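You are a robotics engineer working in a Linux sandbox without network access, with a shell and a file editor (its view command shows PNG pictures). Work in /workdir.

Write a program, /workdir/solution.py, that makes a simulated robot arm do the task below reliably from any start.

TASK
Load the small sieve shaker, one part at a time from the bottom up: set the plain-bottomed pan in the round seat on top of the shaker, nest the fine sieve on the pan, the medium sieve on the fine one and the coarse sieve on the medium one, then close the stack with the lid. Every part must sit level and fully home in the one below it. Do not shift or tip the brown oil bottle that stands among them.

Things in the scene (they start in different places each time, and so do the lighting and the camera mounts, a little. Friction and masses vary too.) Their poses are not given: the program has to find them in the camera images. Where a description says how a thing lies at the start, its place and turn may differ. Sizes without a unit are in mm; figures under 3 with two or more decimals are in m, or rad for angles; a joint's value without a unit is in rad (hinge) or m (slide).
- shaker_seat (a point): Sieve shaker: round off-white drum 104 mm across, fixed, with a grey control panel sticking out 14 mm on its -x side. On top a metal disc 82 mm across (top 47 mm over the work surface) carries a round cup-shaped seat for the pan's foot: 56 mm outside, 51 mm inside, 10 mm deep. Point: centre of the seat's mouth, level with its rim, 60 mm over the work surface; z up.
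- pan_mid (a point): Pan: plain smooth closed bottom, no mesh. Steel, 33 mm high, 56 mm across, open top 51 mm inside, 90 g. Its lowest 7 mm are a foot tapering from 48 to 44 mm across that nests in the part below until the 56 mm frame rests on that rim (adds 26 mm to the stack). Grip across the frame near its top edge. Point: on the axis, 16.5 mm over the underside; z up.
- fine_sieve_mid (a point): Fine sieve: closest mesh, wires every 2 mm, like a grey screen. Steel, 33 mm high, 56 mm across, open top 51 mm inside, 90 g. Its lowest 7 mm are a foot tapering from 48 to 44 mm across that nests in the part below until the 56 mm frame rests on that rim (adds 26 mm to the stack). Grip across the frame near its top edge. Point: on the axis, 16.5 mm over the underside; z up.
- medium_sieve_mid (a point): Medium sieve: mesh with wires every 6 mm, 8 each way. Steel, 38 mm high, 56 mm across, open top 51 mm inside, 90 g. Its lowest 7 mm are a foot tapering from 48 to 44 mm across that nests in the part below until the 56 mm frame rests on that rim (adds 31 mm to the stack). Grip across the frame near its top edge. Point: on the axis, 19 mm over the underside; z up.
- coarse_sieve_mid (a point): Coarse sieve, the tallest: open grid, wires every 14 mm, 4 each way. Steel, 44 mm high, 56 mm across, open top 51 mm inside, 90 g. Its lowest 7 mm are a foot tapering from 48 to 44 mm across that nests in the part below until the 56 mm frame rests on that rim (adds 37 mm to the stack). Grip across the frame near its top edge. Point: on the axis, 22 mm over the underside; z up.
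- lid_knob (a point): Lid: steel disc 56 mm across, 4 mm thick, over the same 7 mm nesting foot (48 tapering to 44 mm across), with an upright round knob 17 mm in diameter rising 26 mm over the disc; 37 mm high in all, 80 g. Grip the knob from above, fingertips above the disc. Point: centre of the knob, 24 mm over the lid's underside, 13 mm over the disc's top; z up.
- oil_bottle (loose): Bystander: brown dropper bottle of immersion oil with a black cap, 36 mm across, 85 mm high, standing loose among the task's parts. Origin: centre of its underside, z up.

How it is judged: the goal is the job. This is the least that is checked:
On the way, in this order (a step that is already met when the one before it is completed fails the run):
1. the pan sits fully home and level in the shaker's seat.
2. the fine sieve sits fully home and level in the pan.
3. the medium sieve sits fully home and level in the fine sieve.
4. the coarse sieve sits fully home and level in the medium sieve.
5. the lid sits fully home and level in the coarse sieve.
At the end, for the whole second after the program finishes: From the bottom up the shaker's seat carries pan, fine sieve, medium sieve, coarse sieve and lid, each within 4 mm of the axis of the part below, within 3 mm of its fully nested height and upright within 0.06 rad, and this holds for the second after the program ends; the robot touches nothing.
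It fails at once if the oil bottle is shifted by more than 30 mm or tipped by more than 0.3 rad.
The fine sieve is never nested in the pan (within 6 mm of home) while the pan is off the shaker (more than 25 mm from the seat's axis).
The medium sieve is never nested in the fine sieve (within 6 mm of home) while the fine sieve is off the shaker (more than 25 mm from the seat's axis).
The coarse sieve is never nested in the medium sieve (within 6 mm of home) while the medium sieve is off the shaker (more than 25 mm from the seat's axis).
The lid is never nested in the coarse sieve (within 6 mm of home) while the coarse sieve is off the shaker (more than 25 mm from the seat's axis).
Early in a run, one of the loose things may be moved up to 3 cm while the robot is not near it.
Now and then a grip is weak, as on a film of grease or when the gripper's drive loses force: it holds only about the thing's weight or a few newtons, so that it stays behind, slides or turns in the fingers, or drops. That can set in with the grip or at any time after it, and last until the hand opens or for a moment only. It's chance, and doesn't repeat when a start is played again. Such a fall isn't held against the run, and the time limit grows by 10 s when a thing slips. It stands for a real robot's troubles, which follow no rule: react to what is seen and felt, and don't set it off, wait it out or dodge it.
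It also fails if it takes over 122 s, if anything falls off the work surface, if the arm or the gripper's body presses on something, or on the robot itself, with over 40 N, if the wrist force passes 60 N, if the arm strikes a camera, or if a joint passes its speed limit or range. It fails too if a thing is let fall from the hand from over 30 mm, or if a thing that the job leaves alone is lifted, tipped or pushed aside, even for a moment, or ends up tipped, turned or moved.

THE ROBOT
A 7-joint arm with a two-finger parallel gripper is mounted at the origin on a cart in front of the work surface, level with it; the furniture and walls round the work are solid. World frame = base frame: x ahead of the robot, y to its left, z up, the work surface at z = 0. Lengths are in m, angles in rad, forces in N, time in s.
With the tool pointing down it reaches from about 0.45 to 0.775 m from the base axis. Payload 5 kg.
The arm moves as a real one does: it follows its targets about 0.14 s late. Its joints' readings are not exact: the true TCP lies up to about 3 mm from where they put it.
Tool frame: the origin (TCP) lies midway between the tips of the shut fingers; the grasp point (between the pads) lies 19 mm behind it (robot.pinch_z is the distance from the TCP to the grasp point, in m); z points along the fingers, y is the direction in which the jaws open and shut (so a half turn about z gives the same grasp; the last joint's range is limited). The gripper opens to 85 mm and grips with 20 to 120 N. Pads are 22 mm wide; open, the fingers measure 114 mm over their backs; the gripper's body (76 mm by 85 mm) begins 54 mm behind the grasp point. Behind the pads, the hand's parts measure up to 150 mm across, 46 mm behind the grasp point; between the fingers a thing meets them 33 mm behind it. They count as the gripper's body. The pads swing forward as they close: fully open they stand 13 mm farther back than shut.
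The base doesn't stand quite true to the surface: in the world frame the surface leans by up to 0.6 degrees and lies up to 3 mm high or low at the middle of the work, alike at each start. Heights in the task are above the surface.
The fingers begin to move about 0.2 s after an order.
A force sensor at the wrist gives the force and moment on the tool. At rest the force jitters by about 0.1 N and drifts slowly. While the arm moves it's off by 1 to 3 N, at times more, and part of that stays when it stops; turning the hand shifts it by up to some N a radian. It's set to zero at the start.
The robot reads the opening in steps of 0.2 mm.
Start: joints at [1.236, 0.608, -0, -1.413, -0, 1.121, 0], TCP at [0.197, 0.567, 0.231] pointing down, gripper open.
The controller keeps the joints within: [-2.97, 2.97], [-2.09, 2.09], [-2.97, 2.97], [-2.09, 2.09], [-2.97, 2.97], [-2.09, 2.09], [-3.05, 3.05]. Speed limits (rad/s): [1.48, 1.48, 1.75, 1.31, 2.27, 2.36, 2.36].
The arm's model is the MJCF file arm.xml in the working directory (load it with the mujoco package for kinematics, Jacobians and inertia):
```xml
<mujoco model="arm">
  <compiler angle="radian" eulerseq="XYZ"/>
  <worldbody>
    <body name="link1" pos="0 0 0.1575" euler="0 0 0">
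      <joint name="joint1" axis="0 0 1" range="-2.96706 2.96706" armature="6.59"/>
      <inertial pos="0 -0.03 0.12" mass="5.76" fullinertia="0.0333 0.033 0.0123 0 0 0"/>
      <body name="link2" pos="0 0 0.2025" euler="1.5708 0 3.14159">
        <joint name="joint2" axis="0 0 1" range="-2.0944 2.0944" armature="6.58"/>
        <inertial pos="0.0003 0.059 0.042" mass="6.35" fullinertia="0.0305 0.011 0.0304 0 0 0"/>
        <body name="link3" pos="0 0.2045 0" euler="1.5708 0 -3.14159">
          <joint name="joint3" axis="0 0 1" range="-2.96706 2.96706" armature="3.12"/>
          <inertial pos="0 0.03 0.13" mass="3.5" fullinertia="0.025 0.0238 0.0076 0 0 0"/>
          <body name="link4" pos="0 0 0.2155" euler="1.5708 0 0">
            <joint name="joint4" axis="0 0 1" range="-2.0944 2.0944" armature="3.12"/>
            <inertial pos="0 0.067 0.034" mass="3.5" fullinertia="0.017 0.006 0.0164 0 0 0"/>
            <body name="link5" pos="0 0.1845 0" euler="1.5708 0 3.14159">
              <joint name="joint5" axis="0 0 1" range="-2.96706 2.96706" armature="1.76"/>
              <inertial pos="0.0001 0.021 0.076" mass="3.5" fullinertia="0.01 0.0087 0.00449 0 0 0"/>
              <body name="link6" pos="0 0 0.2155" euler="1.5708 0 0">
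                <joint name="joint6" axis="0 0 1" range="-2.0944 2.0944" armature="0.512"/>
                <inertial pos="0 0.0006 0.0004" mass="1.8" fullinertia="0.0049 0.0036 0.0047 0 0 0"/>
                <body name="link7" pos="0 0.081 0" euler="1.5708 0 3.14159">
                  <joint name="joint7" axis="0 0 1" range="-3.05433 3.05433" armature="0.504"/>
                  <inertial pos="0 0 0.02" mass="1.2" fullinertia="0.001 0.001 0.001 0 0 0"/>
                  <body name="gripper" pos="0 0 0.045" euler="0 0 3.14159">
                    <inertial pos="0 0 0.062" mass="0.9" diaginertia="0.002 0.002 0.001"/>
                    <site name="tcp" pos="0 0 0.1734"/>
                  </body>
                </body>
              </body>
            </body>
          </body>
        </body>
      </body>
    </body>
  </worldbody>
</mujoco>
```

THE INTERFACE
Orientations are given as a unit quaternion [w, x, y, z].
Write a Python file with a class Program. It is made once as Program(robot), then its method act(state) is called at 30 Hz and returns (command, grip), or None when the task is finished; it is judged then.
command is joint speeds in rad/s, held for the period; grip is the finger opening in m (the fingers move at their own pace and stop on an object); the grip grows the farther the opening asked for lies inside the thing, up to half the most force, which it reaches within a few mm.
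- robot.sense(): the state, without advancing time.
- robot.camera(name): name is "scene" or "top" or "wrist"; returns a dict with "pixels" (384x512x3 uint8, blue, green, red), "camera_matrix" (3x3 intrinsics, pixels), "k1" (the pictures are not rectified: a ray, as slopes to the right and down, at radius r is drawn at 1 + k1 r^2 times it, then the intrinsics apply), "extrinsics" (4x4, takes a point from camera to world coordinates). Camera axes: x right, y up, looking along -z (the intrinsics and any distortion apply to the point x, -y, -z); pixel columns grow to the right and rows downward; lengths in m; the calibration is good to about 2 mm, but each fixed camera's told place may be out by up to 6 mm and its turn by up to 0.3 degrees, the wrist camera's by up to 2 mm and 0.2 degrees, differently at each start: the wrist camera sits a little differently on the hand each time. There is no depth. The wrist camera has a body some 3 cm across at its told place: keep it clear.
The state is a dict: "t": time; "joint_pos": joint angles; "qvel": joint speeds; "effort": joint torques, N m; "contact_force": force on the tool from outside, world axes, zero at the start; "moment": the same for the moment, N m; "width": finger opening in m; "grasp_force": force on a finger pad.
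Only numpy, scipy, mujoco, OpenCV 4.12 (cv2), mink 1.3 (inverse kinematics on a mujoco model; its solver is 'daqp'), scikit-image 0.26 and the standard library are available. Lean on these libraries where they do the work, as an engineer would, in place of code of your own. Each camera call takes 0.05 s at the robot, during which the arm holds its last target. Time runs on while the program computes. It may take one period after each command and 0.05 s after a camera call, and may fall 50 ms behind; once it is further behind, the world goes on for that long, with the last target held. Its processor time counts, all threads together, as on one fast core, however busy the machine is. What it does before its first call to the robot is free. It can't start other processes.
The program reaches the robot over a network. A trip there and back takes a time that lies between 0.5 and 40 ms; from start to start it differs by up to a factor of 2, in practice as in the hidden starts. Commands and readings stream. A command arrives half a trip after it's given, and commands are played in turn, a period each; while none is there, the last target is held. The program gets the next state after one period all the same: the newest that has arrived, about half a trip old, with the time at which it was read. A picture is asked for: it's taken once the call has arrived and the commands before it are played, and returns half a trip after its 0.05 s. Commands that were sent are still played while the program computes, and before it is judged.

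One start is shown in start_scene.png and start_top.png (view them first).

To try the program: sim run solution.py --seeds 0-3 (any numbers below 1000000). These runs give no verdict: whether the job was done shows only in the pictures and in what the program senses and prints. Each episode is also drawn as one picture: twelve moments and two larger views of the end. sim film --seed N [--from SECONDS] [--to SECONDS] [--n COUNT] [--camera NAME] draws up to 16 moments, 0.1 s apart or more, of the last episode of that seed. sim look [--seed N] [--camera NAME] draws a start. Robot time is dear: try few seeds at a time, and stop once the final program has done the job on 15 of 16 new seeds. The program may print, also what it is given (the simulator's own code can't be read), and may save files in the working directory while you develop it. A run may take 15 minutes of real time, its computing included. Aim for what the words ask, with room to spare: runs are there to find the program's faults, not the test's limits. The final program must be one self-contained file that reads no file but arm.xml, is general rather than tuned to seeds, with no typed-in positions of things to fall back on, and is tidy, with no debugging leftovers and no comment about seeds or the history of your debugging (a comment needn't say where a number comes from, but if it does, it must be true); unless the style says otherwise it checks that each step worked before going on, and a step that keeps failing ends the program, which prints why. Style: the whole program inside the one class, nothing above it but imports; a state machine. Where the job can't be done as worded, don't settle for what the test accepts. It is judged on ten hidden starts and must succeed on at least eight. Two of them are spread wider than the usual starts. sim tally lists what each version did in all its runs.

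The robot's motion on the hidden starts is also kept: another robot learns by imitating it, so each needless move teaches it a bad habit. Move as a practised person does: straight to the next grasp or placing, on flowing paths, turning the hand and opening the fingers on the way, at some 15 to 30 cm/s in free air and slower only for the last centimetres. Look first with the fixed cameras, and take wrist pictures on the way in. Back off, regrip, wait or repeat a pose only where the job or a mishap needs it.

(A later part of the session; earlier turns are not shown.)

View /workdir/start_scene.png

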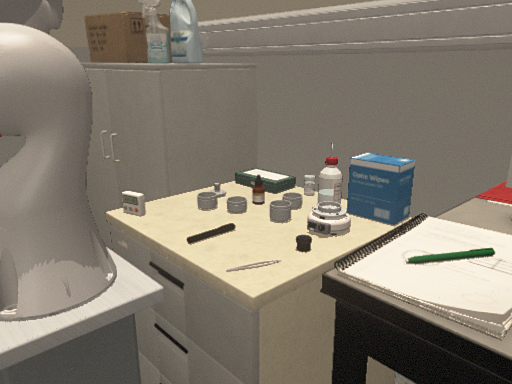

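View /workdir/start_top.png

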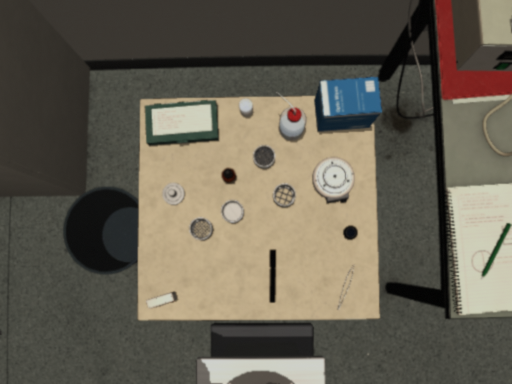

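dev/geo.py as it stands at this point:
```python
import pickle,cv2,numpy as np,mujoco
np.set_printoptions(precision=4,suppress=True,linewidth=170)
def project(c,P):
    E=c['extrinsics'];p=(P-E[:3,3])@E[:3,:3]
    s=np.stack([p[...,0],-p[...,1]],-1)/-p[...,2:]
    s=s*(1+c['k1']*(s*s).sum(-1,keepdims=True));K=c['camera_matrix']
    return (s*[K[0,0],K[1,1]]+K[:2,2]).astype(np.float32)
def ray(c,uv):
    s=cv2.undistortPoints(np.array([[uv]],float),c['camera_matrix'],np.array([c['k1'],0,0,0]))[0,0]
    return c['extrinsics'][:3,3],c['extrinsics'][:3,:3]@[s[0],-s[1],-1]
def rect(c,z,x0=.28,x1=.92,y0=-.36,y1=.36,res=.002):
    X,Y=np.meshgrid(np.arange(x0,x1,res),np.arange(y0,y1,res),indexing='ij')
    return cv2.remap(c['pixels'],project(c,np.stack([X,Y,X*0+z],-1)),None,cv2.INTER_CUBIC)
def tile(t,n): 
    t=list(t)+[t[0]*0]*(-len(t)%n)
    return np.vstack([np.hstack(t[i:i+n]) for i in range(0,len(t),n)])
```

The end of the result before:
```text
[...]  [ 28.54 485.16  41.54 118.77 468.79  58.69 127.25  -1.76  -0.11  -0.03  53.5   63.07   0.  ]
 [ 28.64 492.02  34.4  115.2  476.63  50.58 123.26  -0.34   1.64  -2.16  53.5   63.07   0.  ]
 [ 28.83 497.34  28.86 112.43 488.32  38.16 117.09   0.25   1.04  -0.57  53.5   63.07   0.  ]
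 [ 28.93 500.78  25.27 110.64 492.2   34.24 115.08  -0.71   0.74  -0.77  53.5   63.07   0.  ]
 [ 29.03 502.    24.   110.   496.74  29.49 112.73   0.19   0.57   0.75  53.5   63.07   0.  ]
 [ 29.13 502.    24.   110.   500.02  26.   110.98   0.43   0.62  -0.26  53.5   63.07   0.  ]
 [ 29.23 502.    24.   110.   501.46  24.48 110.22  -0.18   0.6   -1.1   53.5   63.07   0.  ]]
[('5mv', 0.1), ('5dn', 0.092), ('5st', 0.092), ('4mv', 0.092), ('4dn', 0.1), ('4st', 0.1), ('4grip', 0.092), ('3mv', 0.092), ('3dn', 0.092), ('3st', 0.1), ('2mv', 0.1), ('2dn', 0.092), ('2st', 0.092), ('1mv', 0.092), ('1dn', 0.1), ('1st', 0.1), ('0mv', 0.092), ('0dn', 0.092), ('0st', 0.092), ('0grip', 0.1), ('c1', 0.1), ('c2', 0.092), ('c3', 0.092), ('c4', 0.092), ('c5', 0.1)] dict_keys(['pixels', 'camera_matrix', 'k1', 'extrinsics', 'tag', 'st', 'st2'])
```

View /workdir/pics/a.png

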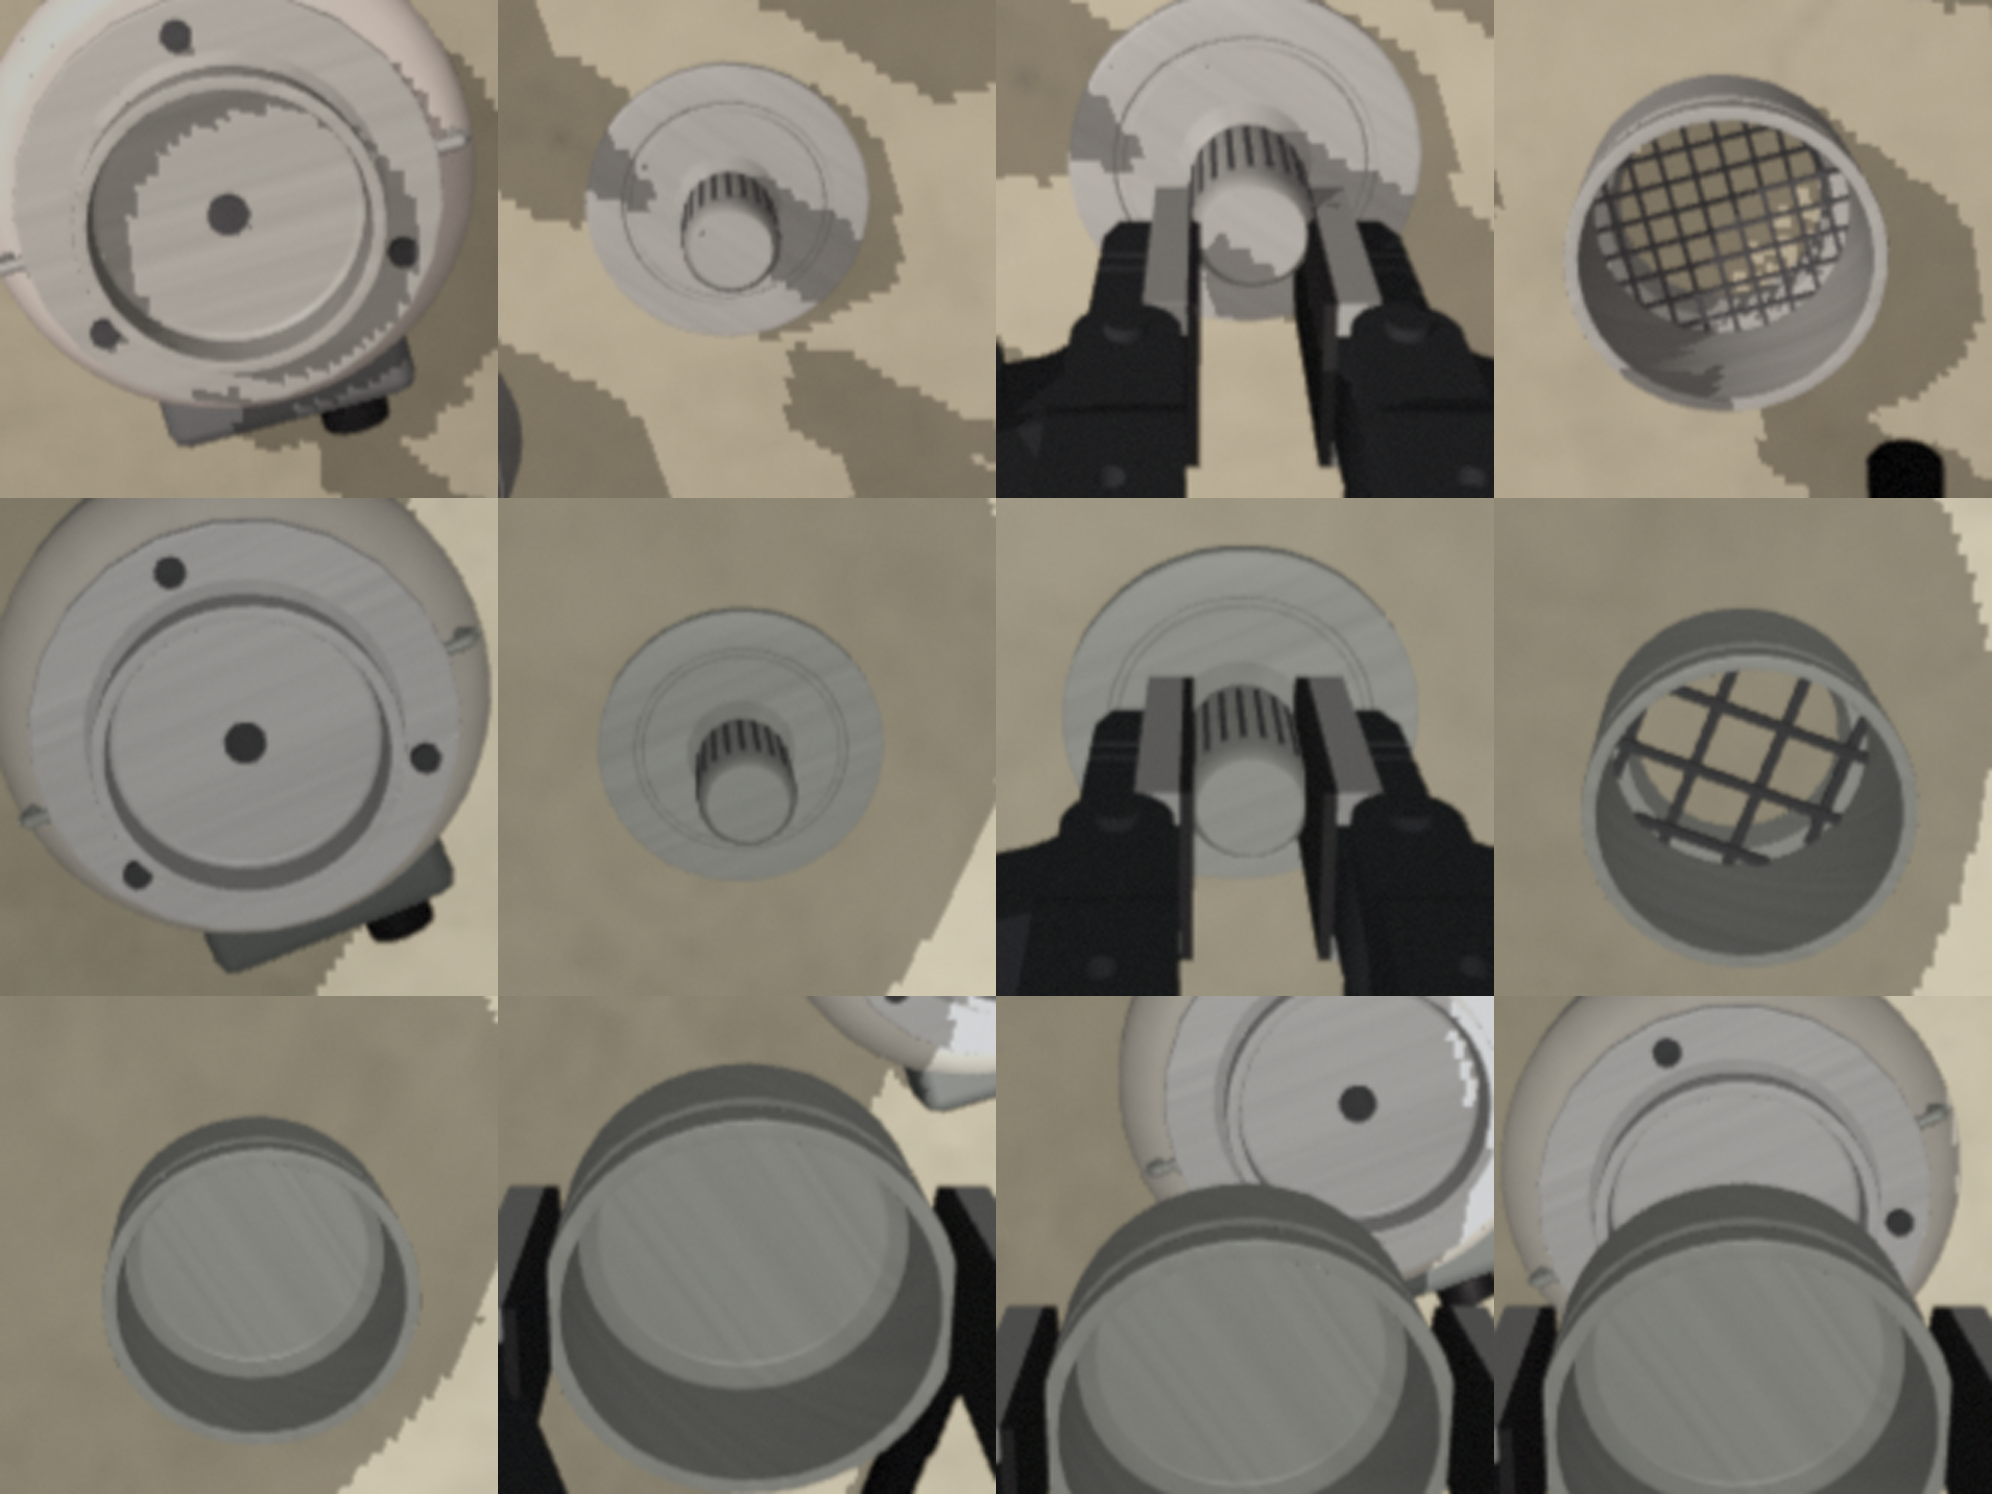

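```bash
cd /workdir; cat > dev/fit.py <<'E'
from geo import *
import time
from scipy.optimize import least_squares
from scipy.spatial.transform import Rotation
H=[.033,.033,.038,.044,.011,.06]
def circles(i):
    if i==5: return [(.028,0,'outer'),(.0255,0,'inner'),(.041,-.013,'outer')]
    if i==4: return [(.028,0,'outer')]
    return [(.028,0,'outer'),(.0255,0,'inner'),(.028,.007-H[i],'under')]
def prep(c):
    f=cv2.GaussianBlur(c['pixels'].astype(np.float32),(0,0),.8)+8
    L=np.log(f.sum(2));Y=cv2.GaussianBlur(np.log((f[...,1]+f[...,2])/2/f[...,0]),(0,0),.8)
    c['grad']=cv2.merge([cv2.Sobel(a,-1,*o,scale=k/8) for a,k in((L,1),(Y,2)) for o in((1,0),(0,1))])
def outline(c,i,pose,n):
    a=np.arange(n)*2*np.pi/n;u=np.c_[np.cos(a),np.sin(a),0*a];P=[];N=[];S=[]
    eye=Rotation.from_rotvec([*pose[3:],0]).inv().apply(c['extrinsics'][:3,3]-pose[:3])
    for r,z,k in circles(i):
        f=u@eye>r;keep=f if k=='under' else f|True
        P.append((u*r+[0,0,z])[keep]);N.append(u[keep]);S.append({'outer':-1.*f,'inner':np.ones(n),'under':np.zeros(n)}[k][keep])
    return map(np.concatenate,(P,N,S))
def place(poses,P):
    poses=np.atleast_2d(poses);R=Rotation.from_rotvec(np.c_[poses[:,3:],np.zeros(len(poses))]).as_matrix()
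    return P@R.transpose(0,2,1)+poses[:,None,:3]
def normals(c,pose,P,N):
    uv,t,o=(project(c,place(pose,P+d)[0]) for d in(0,np.cross([0,0,1e-3],N),N*1e-3))
    n=(t-uv)[:,::-1]*[1,-1];n*=np.sign((n*(o-uv)).sum(1))[:,None]
    return uv,n/np.linalg.norm(n,axis=1,keepdims=True)
def resp(c,uv,n,S):
    g=cv2.remap(c['grad'],uv.astype(np.float32),None,cv2.INTER_LINEAR)
    l=g[...,0]*n[:,0]+g[...,1]*n[:,1];t=abs(g[...,1]*n[:,0]-g[...,0]*n[:,1]);y=g[...,2]*n[:,0]+g[...,3]*n[:,1]
    return np.maximum(np.where(S==0,np.hypot(l,np.maximum(y,0)),S*l)-t,0)
def refine(c,i,pose,prior,sig):
    P,N,S=outline(c,i,pose,72)
    for w in(3,2,1.5):
        uv,n=normals(c,pose,P,N);o=np.arange(-w,w+.01,.25)
        r=resp(c,uv+o[:,None,None]*n,n,S);r=cv2.GaussianBlur(r,(1,7),1.5);k=r.argmax(0);ok=(r.max(0)>.012)&(k>0)&(k<len(o)-1)
        e=uv+o[k][:,None]*n
        f=lambda p:np.r_[((project(c,place(p,P)[0])-e)*n).sum(1)[ok],(p-prior)/sig*.5]
        s=least_squares(f,pose,loss='soft_l1',f_scale=.4,x_scale=[1e-3]*3+[.03]*2,max_nfev=6);pose=s.x
    return pose,(abs(s.fun[:-5])<.7).sum()/len(P),uv,e[ok]
def project(c,P):
    E=c['extrinsics'];p=(P-E[:3,3])@E[:3,:3]
    s=np.stack([p[...,0],-p[...,1]],-1)/-p[...,2:]
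    s=s*(1+c['k1']*(s*s).sum(-1,keepdims=True));K=c['camera_matrix']
    return s*[K[0,0],K[1,1]]+K[:2,2]
def fit(c,i,g,span,sig):
    P,N,S=outline(c,i,g,28);uv,n=normals(c,g,P,N);d=np.arange(-span,span,.0015)
    C=g+np.stack(np.meshgrid(d,d,0,0,0),-1).reshape(-1,5)
    sc=np.minimum(resp(c,project(c,place(C,P)),n,S),.03).mean(1);out=[]
    for _ in range(3):
        b=C[sc.argmax()];sc[np.linalg.norm(C-b,axis=1)<.002]=0;out.append(refine(c,i,b,g,sig))
    return max(out,key=lambda o:o[1])
T=[]
for s in (11,12):
    P,pics,log=pickle.load(open(f'data/probe{s}.pkl','rb'))
    for p in pics:
        i=5 if p['tag'][0]=='c' else int(p['tag'][0]);t=time.process_time();prep(p);g=np.r_[P[i],H[i],0,0]
        a=fit(p,i,g,.04,np.array([1,1,.01,.0005,.0005]));t=time.process_time()-t;b=refine(p,i,a[0],g,np.array([1,1,.01,.3,.3]))
        print(s,p['tag'],((a[0]-g)[:3]*1e3).round(1),round(a[1],2),'|',((b[0]-g)*1e3).round(1),round(b[1],2),round(t,3))
        if p['tag'] in('5st','4st','4grip','2st','c2','0st'):
            m=a[2].mean(0).astype(int)-80;im=cv2.resize(p['pixels'][m[1]:m[1]+160,m[0]:m[0]+160],None,fx=3,fy=3,interpolation=2)
            for q in a[2]: cv2.circle(im,tuple(((q-m)*3+1).round().astype(int)),1,(0,0,255),-1)
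            T.append(im)
cv2.imwrite('pics/a.png',tile(T,4))
E
OMP_NUM_THREADS=1 python dev/fit.py
```

View /workdir/pics/a.png

```text
11 5mv [ 6.6 -7.9 -4.6] 0.29 | [  6.2  -9.   -7.7 -36.5  -9.7] 0.31 0.08
11 5dn [ 7.4  0.5 -4.9] 0.63 | [ 7.4  0.5 -5.2  1.  11.5] 0.62 0.064
11 5st [ 8.   0.6 -3.4] 0.61 | [ 7.7  0.6 -4.6  9.4 43. ] 0.62 0.066
11 4mv [ 6.3 -3.5 -4.6] 0.57 | [   6.2   -3.2    1.6  112.9 -114.9] 0.65 0.038
11 4dn [ 4.7 -0.9 -8. ] 0.79 | [  5.2  -0.8  -5.2 -63.2 -52.9] 0.89 0.039
11 4st [ 5.6 -0.8 -5.4] 0.92 | [  5.9  -0.9  -4.3 -19.8 -24.1] 0.9 0.04
11 4grip [ 5.9 -2.9 -3.7] 0.5 | [  5.9  -3.   -4.4 -19.3 -13.1] 0.71 0.039
11 3mv [-0.2 -0.7 -6. ] 0.47 | [-0.6 -0.7 -8.1  6.1  8.1] 0.48 0.058
11 3dn [ 3.9  0.2 -6.9] 0.78 | [ 4.   0.1 -7.  10.2 19.8] 0.86 0.054
11 3st [ 4.6  0.1 -4.8] 0.87 | [ 4.7  0.1 -5.1  8.1 15.6] 0.98 0.053
11 2mv [ 4.1  1.6 -6.9] 0.5 | [  4.    1.5  -7.3  52.7 -29.1] 0.56 0.053
11 2dn [ 3.6  0.2 -6.2] 0.81 | [ 3.7  0.2 -6.3  9.7 21.3] 0.86 0.049
11 2st [ 4.1  0.4 -4.3] 0.91 | [ 4.1  0.3 -4.4  4.2 14.1] 0.96 0.051
11 1mv [ 2.8 -0.4 -1.9] 0.43 | [ 1.4  0.6 -5.9 52.6 64.4] 0.39 0.052
11 1dn [ 3.1 -2.5 -4.1] 0.87 | [ 3.2 -2.5 -4.   4.3  5.7] 0.86 0.049
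11 1st [ 3.6 -1.8 -1.7] 0.97 | [ 3.7 -1.8 -1.8 -1.3  8.7] 0.98 0.053
11 0mv [  9.1 -23.   -3.8] 0.45 | [  9.1 -23.8  -6.5 -86.8 -18.9] 0.51 0.05
11 0dn [  8.6 -20.9  -4.6] 0.86 | [  8.7 -20.9  -4.6  -3.9  17.4] 0.87 0.053
11 0st [  9.1 -20.5  -2.6] 0.98 | [  9.2 -20.5  -2.9  -2.1  15.3] 0.96 0.053
11 0grip [  6.2 -18.7  -1.2] 0.14 | [  5.3 -19.   -2.5  20.5  -9.9] 0.19 0.056
11 c1 [ 6.5 -1.3 -3.2] 0.33 | [  6.7  -0.9  -2.4   3.8 -15.5] 0.32 0.063
11 c2 [ 7.9 -0.   1.1] 0.25 | [  6.3  -2.   -4.7 -16.1  24.8] 0.25 0.058
11 c3 [ 7.8  0.6 -4.1] 0.37 | [ 7.8  0.6 -3.6 -8.2 -4.3] 0.37 0.06
11 c4 [ 8.4  0.3 -2. ] 0.33 | [  8.4   0.5  -2.  -18.4  -3.5] 0.32 0.062
11 c5 [ 8.4  0.5 -2.7] 0.37 | [ 8.1  0.7 -3.5 -3.6 18.6] 0.34 0.06
12 5mv [ 1.3 -4.8 -4. ] 0.57 | [  1.5  -5.5  -5.6 -17.9   5. ] 0.59 0.053
12 5dn [ 1.4 -1.7 -3.2] 0.51 | [ 1.6 -1.8 -3.9  0.8 46.5] 0.58 0.053
12 5st [ 2.  -1.7 -2.3] 0.51 | [ 2.1 -1.7 -2.9 -1.7 38.8] 0.64 0.055
12 4mv [-2.9 -1.5 -3.4] 0.96 | [ -2.7  -1.7  -1.5 -21.8 -37.8] 0.93 0.033
12 4dn [-3.4 -2.9 -3.3] 0.93 | [ -3.   -2.8  -1.5  34.6 -29. ] 0.93 0.034
12 4st [-2.3 -2.5 -1.4] 0.93 | [ -2.1  -2.5  -0.7  17.8 -10.5] 0.92 0.034
12 4grip [-2.  -1.1 -0.6] 0.6 | [-2.  -1.1 -0.5  8.4  1.3] 0.6 0.037
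12 3mv [-3.6 -3.9 -4.5] 0.66 | [-3.5 -3.8 -4.4 -3.7 11.9] 0.67 0.049
12 3dn [-3.  -2.6 -2.1] 0.75 | [-2.7 -2.6 -2.   5.  22.7] 0.86 0.049
12 3st [-2.5 -2.7 -1.6] 0.84 | [-2.3 -2.7 -1.7  7.1 16.2] 0.88 0.05
12 2mv [16.   4.7 -5. ] 0.63 | [16.   4.6 -5.3  1.5 17.7] 0.62 0.047
12 2dn [17.6  5.2 -2.9] 0.88 | [17.7  5.1 -2.9  7.6 11.5] 0.92 0.048
12 2st [18.2  4.9 -2.4] 0.87 | [18.4  4.8 -2.4 12.4 16. ] 0.87 0.05
12 1mv [-1.8 -3.3 -5.3] 0.83 | [-1.8 -3.3 -5.9  8.5 40.8] 0.81 0.049
12 1dn [-1.2 -2.9 -3.4] 0.93 | [-1.2 -2.9 -3.6  9.2 13.5] 0.95 0.048
12 1st [-0.7 -3.2 -2.8] 0.94 | [-0.7 -3.2 -3.1 10.9 15.4] 0.98 0.051
12 0mv [-4.  -3.2 -2.7] 0.54 | [-4.1 -3.2 -3.1 10.8 22.3] 0.53 0.049
12 0dn [-3.7 -5.4 -1.1] 0.8 | [-3.5 -5.4 -1.2  2.  22.9] 0.81 0.049
12 0st [-3.1 -5.2 -0.7] 0.82 | [-3.1 -5.2 -0.8  0.9 15.6] 0.82 0.053
12 0grip [-3.8 -1.7 -0.3] 0.75 | [-3.7 -1.8 -0.6  1.7 18.7] 0.77 0.056
12 c1 [ 1.9 -3.3 -3.8] 0.51 | [  2.   -3.3  -4.7 -30.8  25.8] 0.59 0.065
12 c2 [ 1.9 -2.5 -3.4] 0.44 | [  1.9  -2.5  -4.2 -12.6  47.1] 0.46 0.061
12 c3 [ 1.7 -1.7 -2.7] 0.31 | [ 2.  -1.8 -2.8 -1.  54.3] 0.4 0.06
12 c4 [-37.3  -5.5  -3.6] 0.25 | [-38.   -5.7  -5.8  10.7  25.5] 0.32 0.06
12 c5 [-30.6  -7.4  -2.9] 0.2 | [-30.3  -7.5  -1.5  26.9 -43.7] 0.24 0.061
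```

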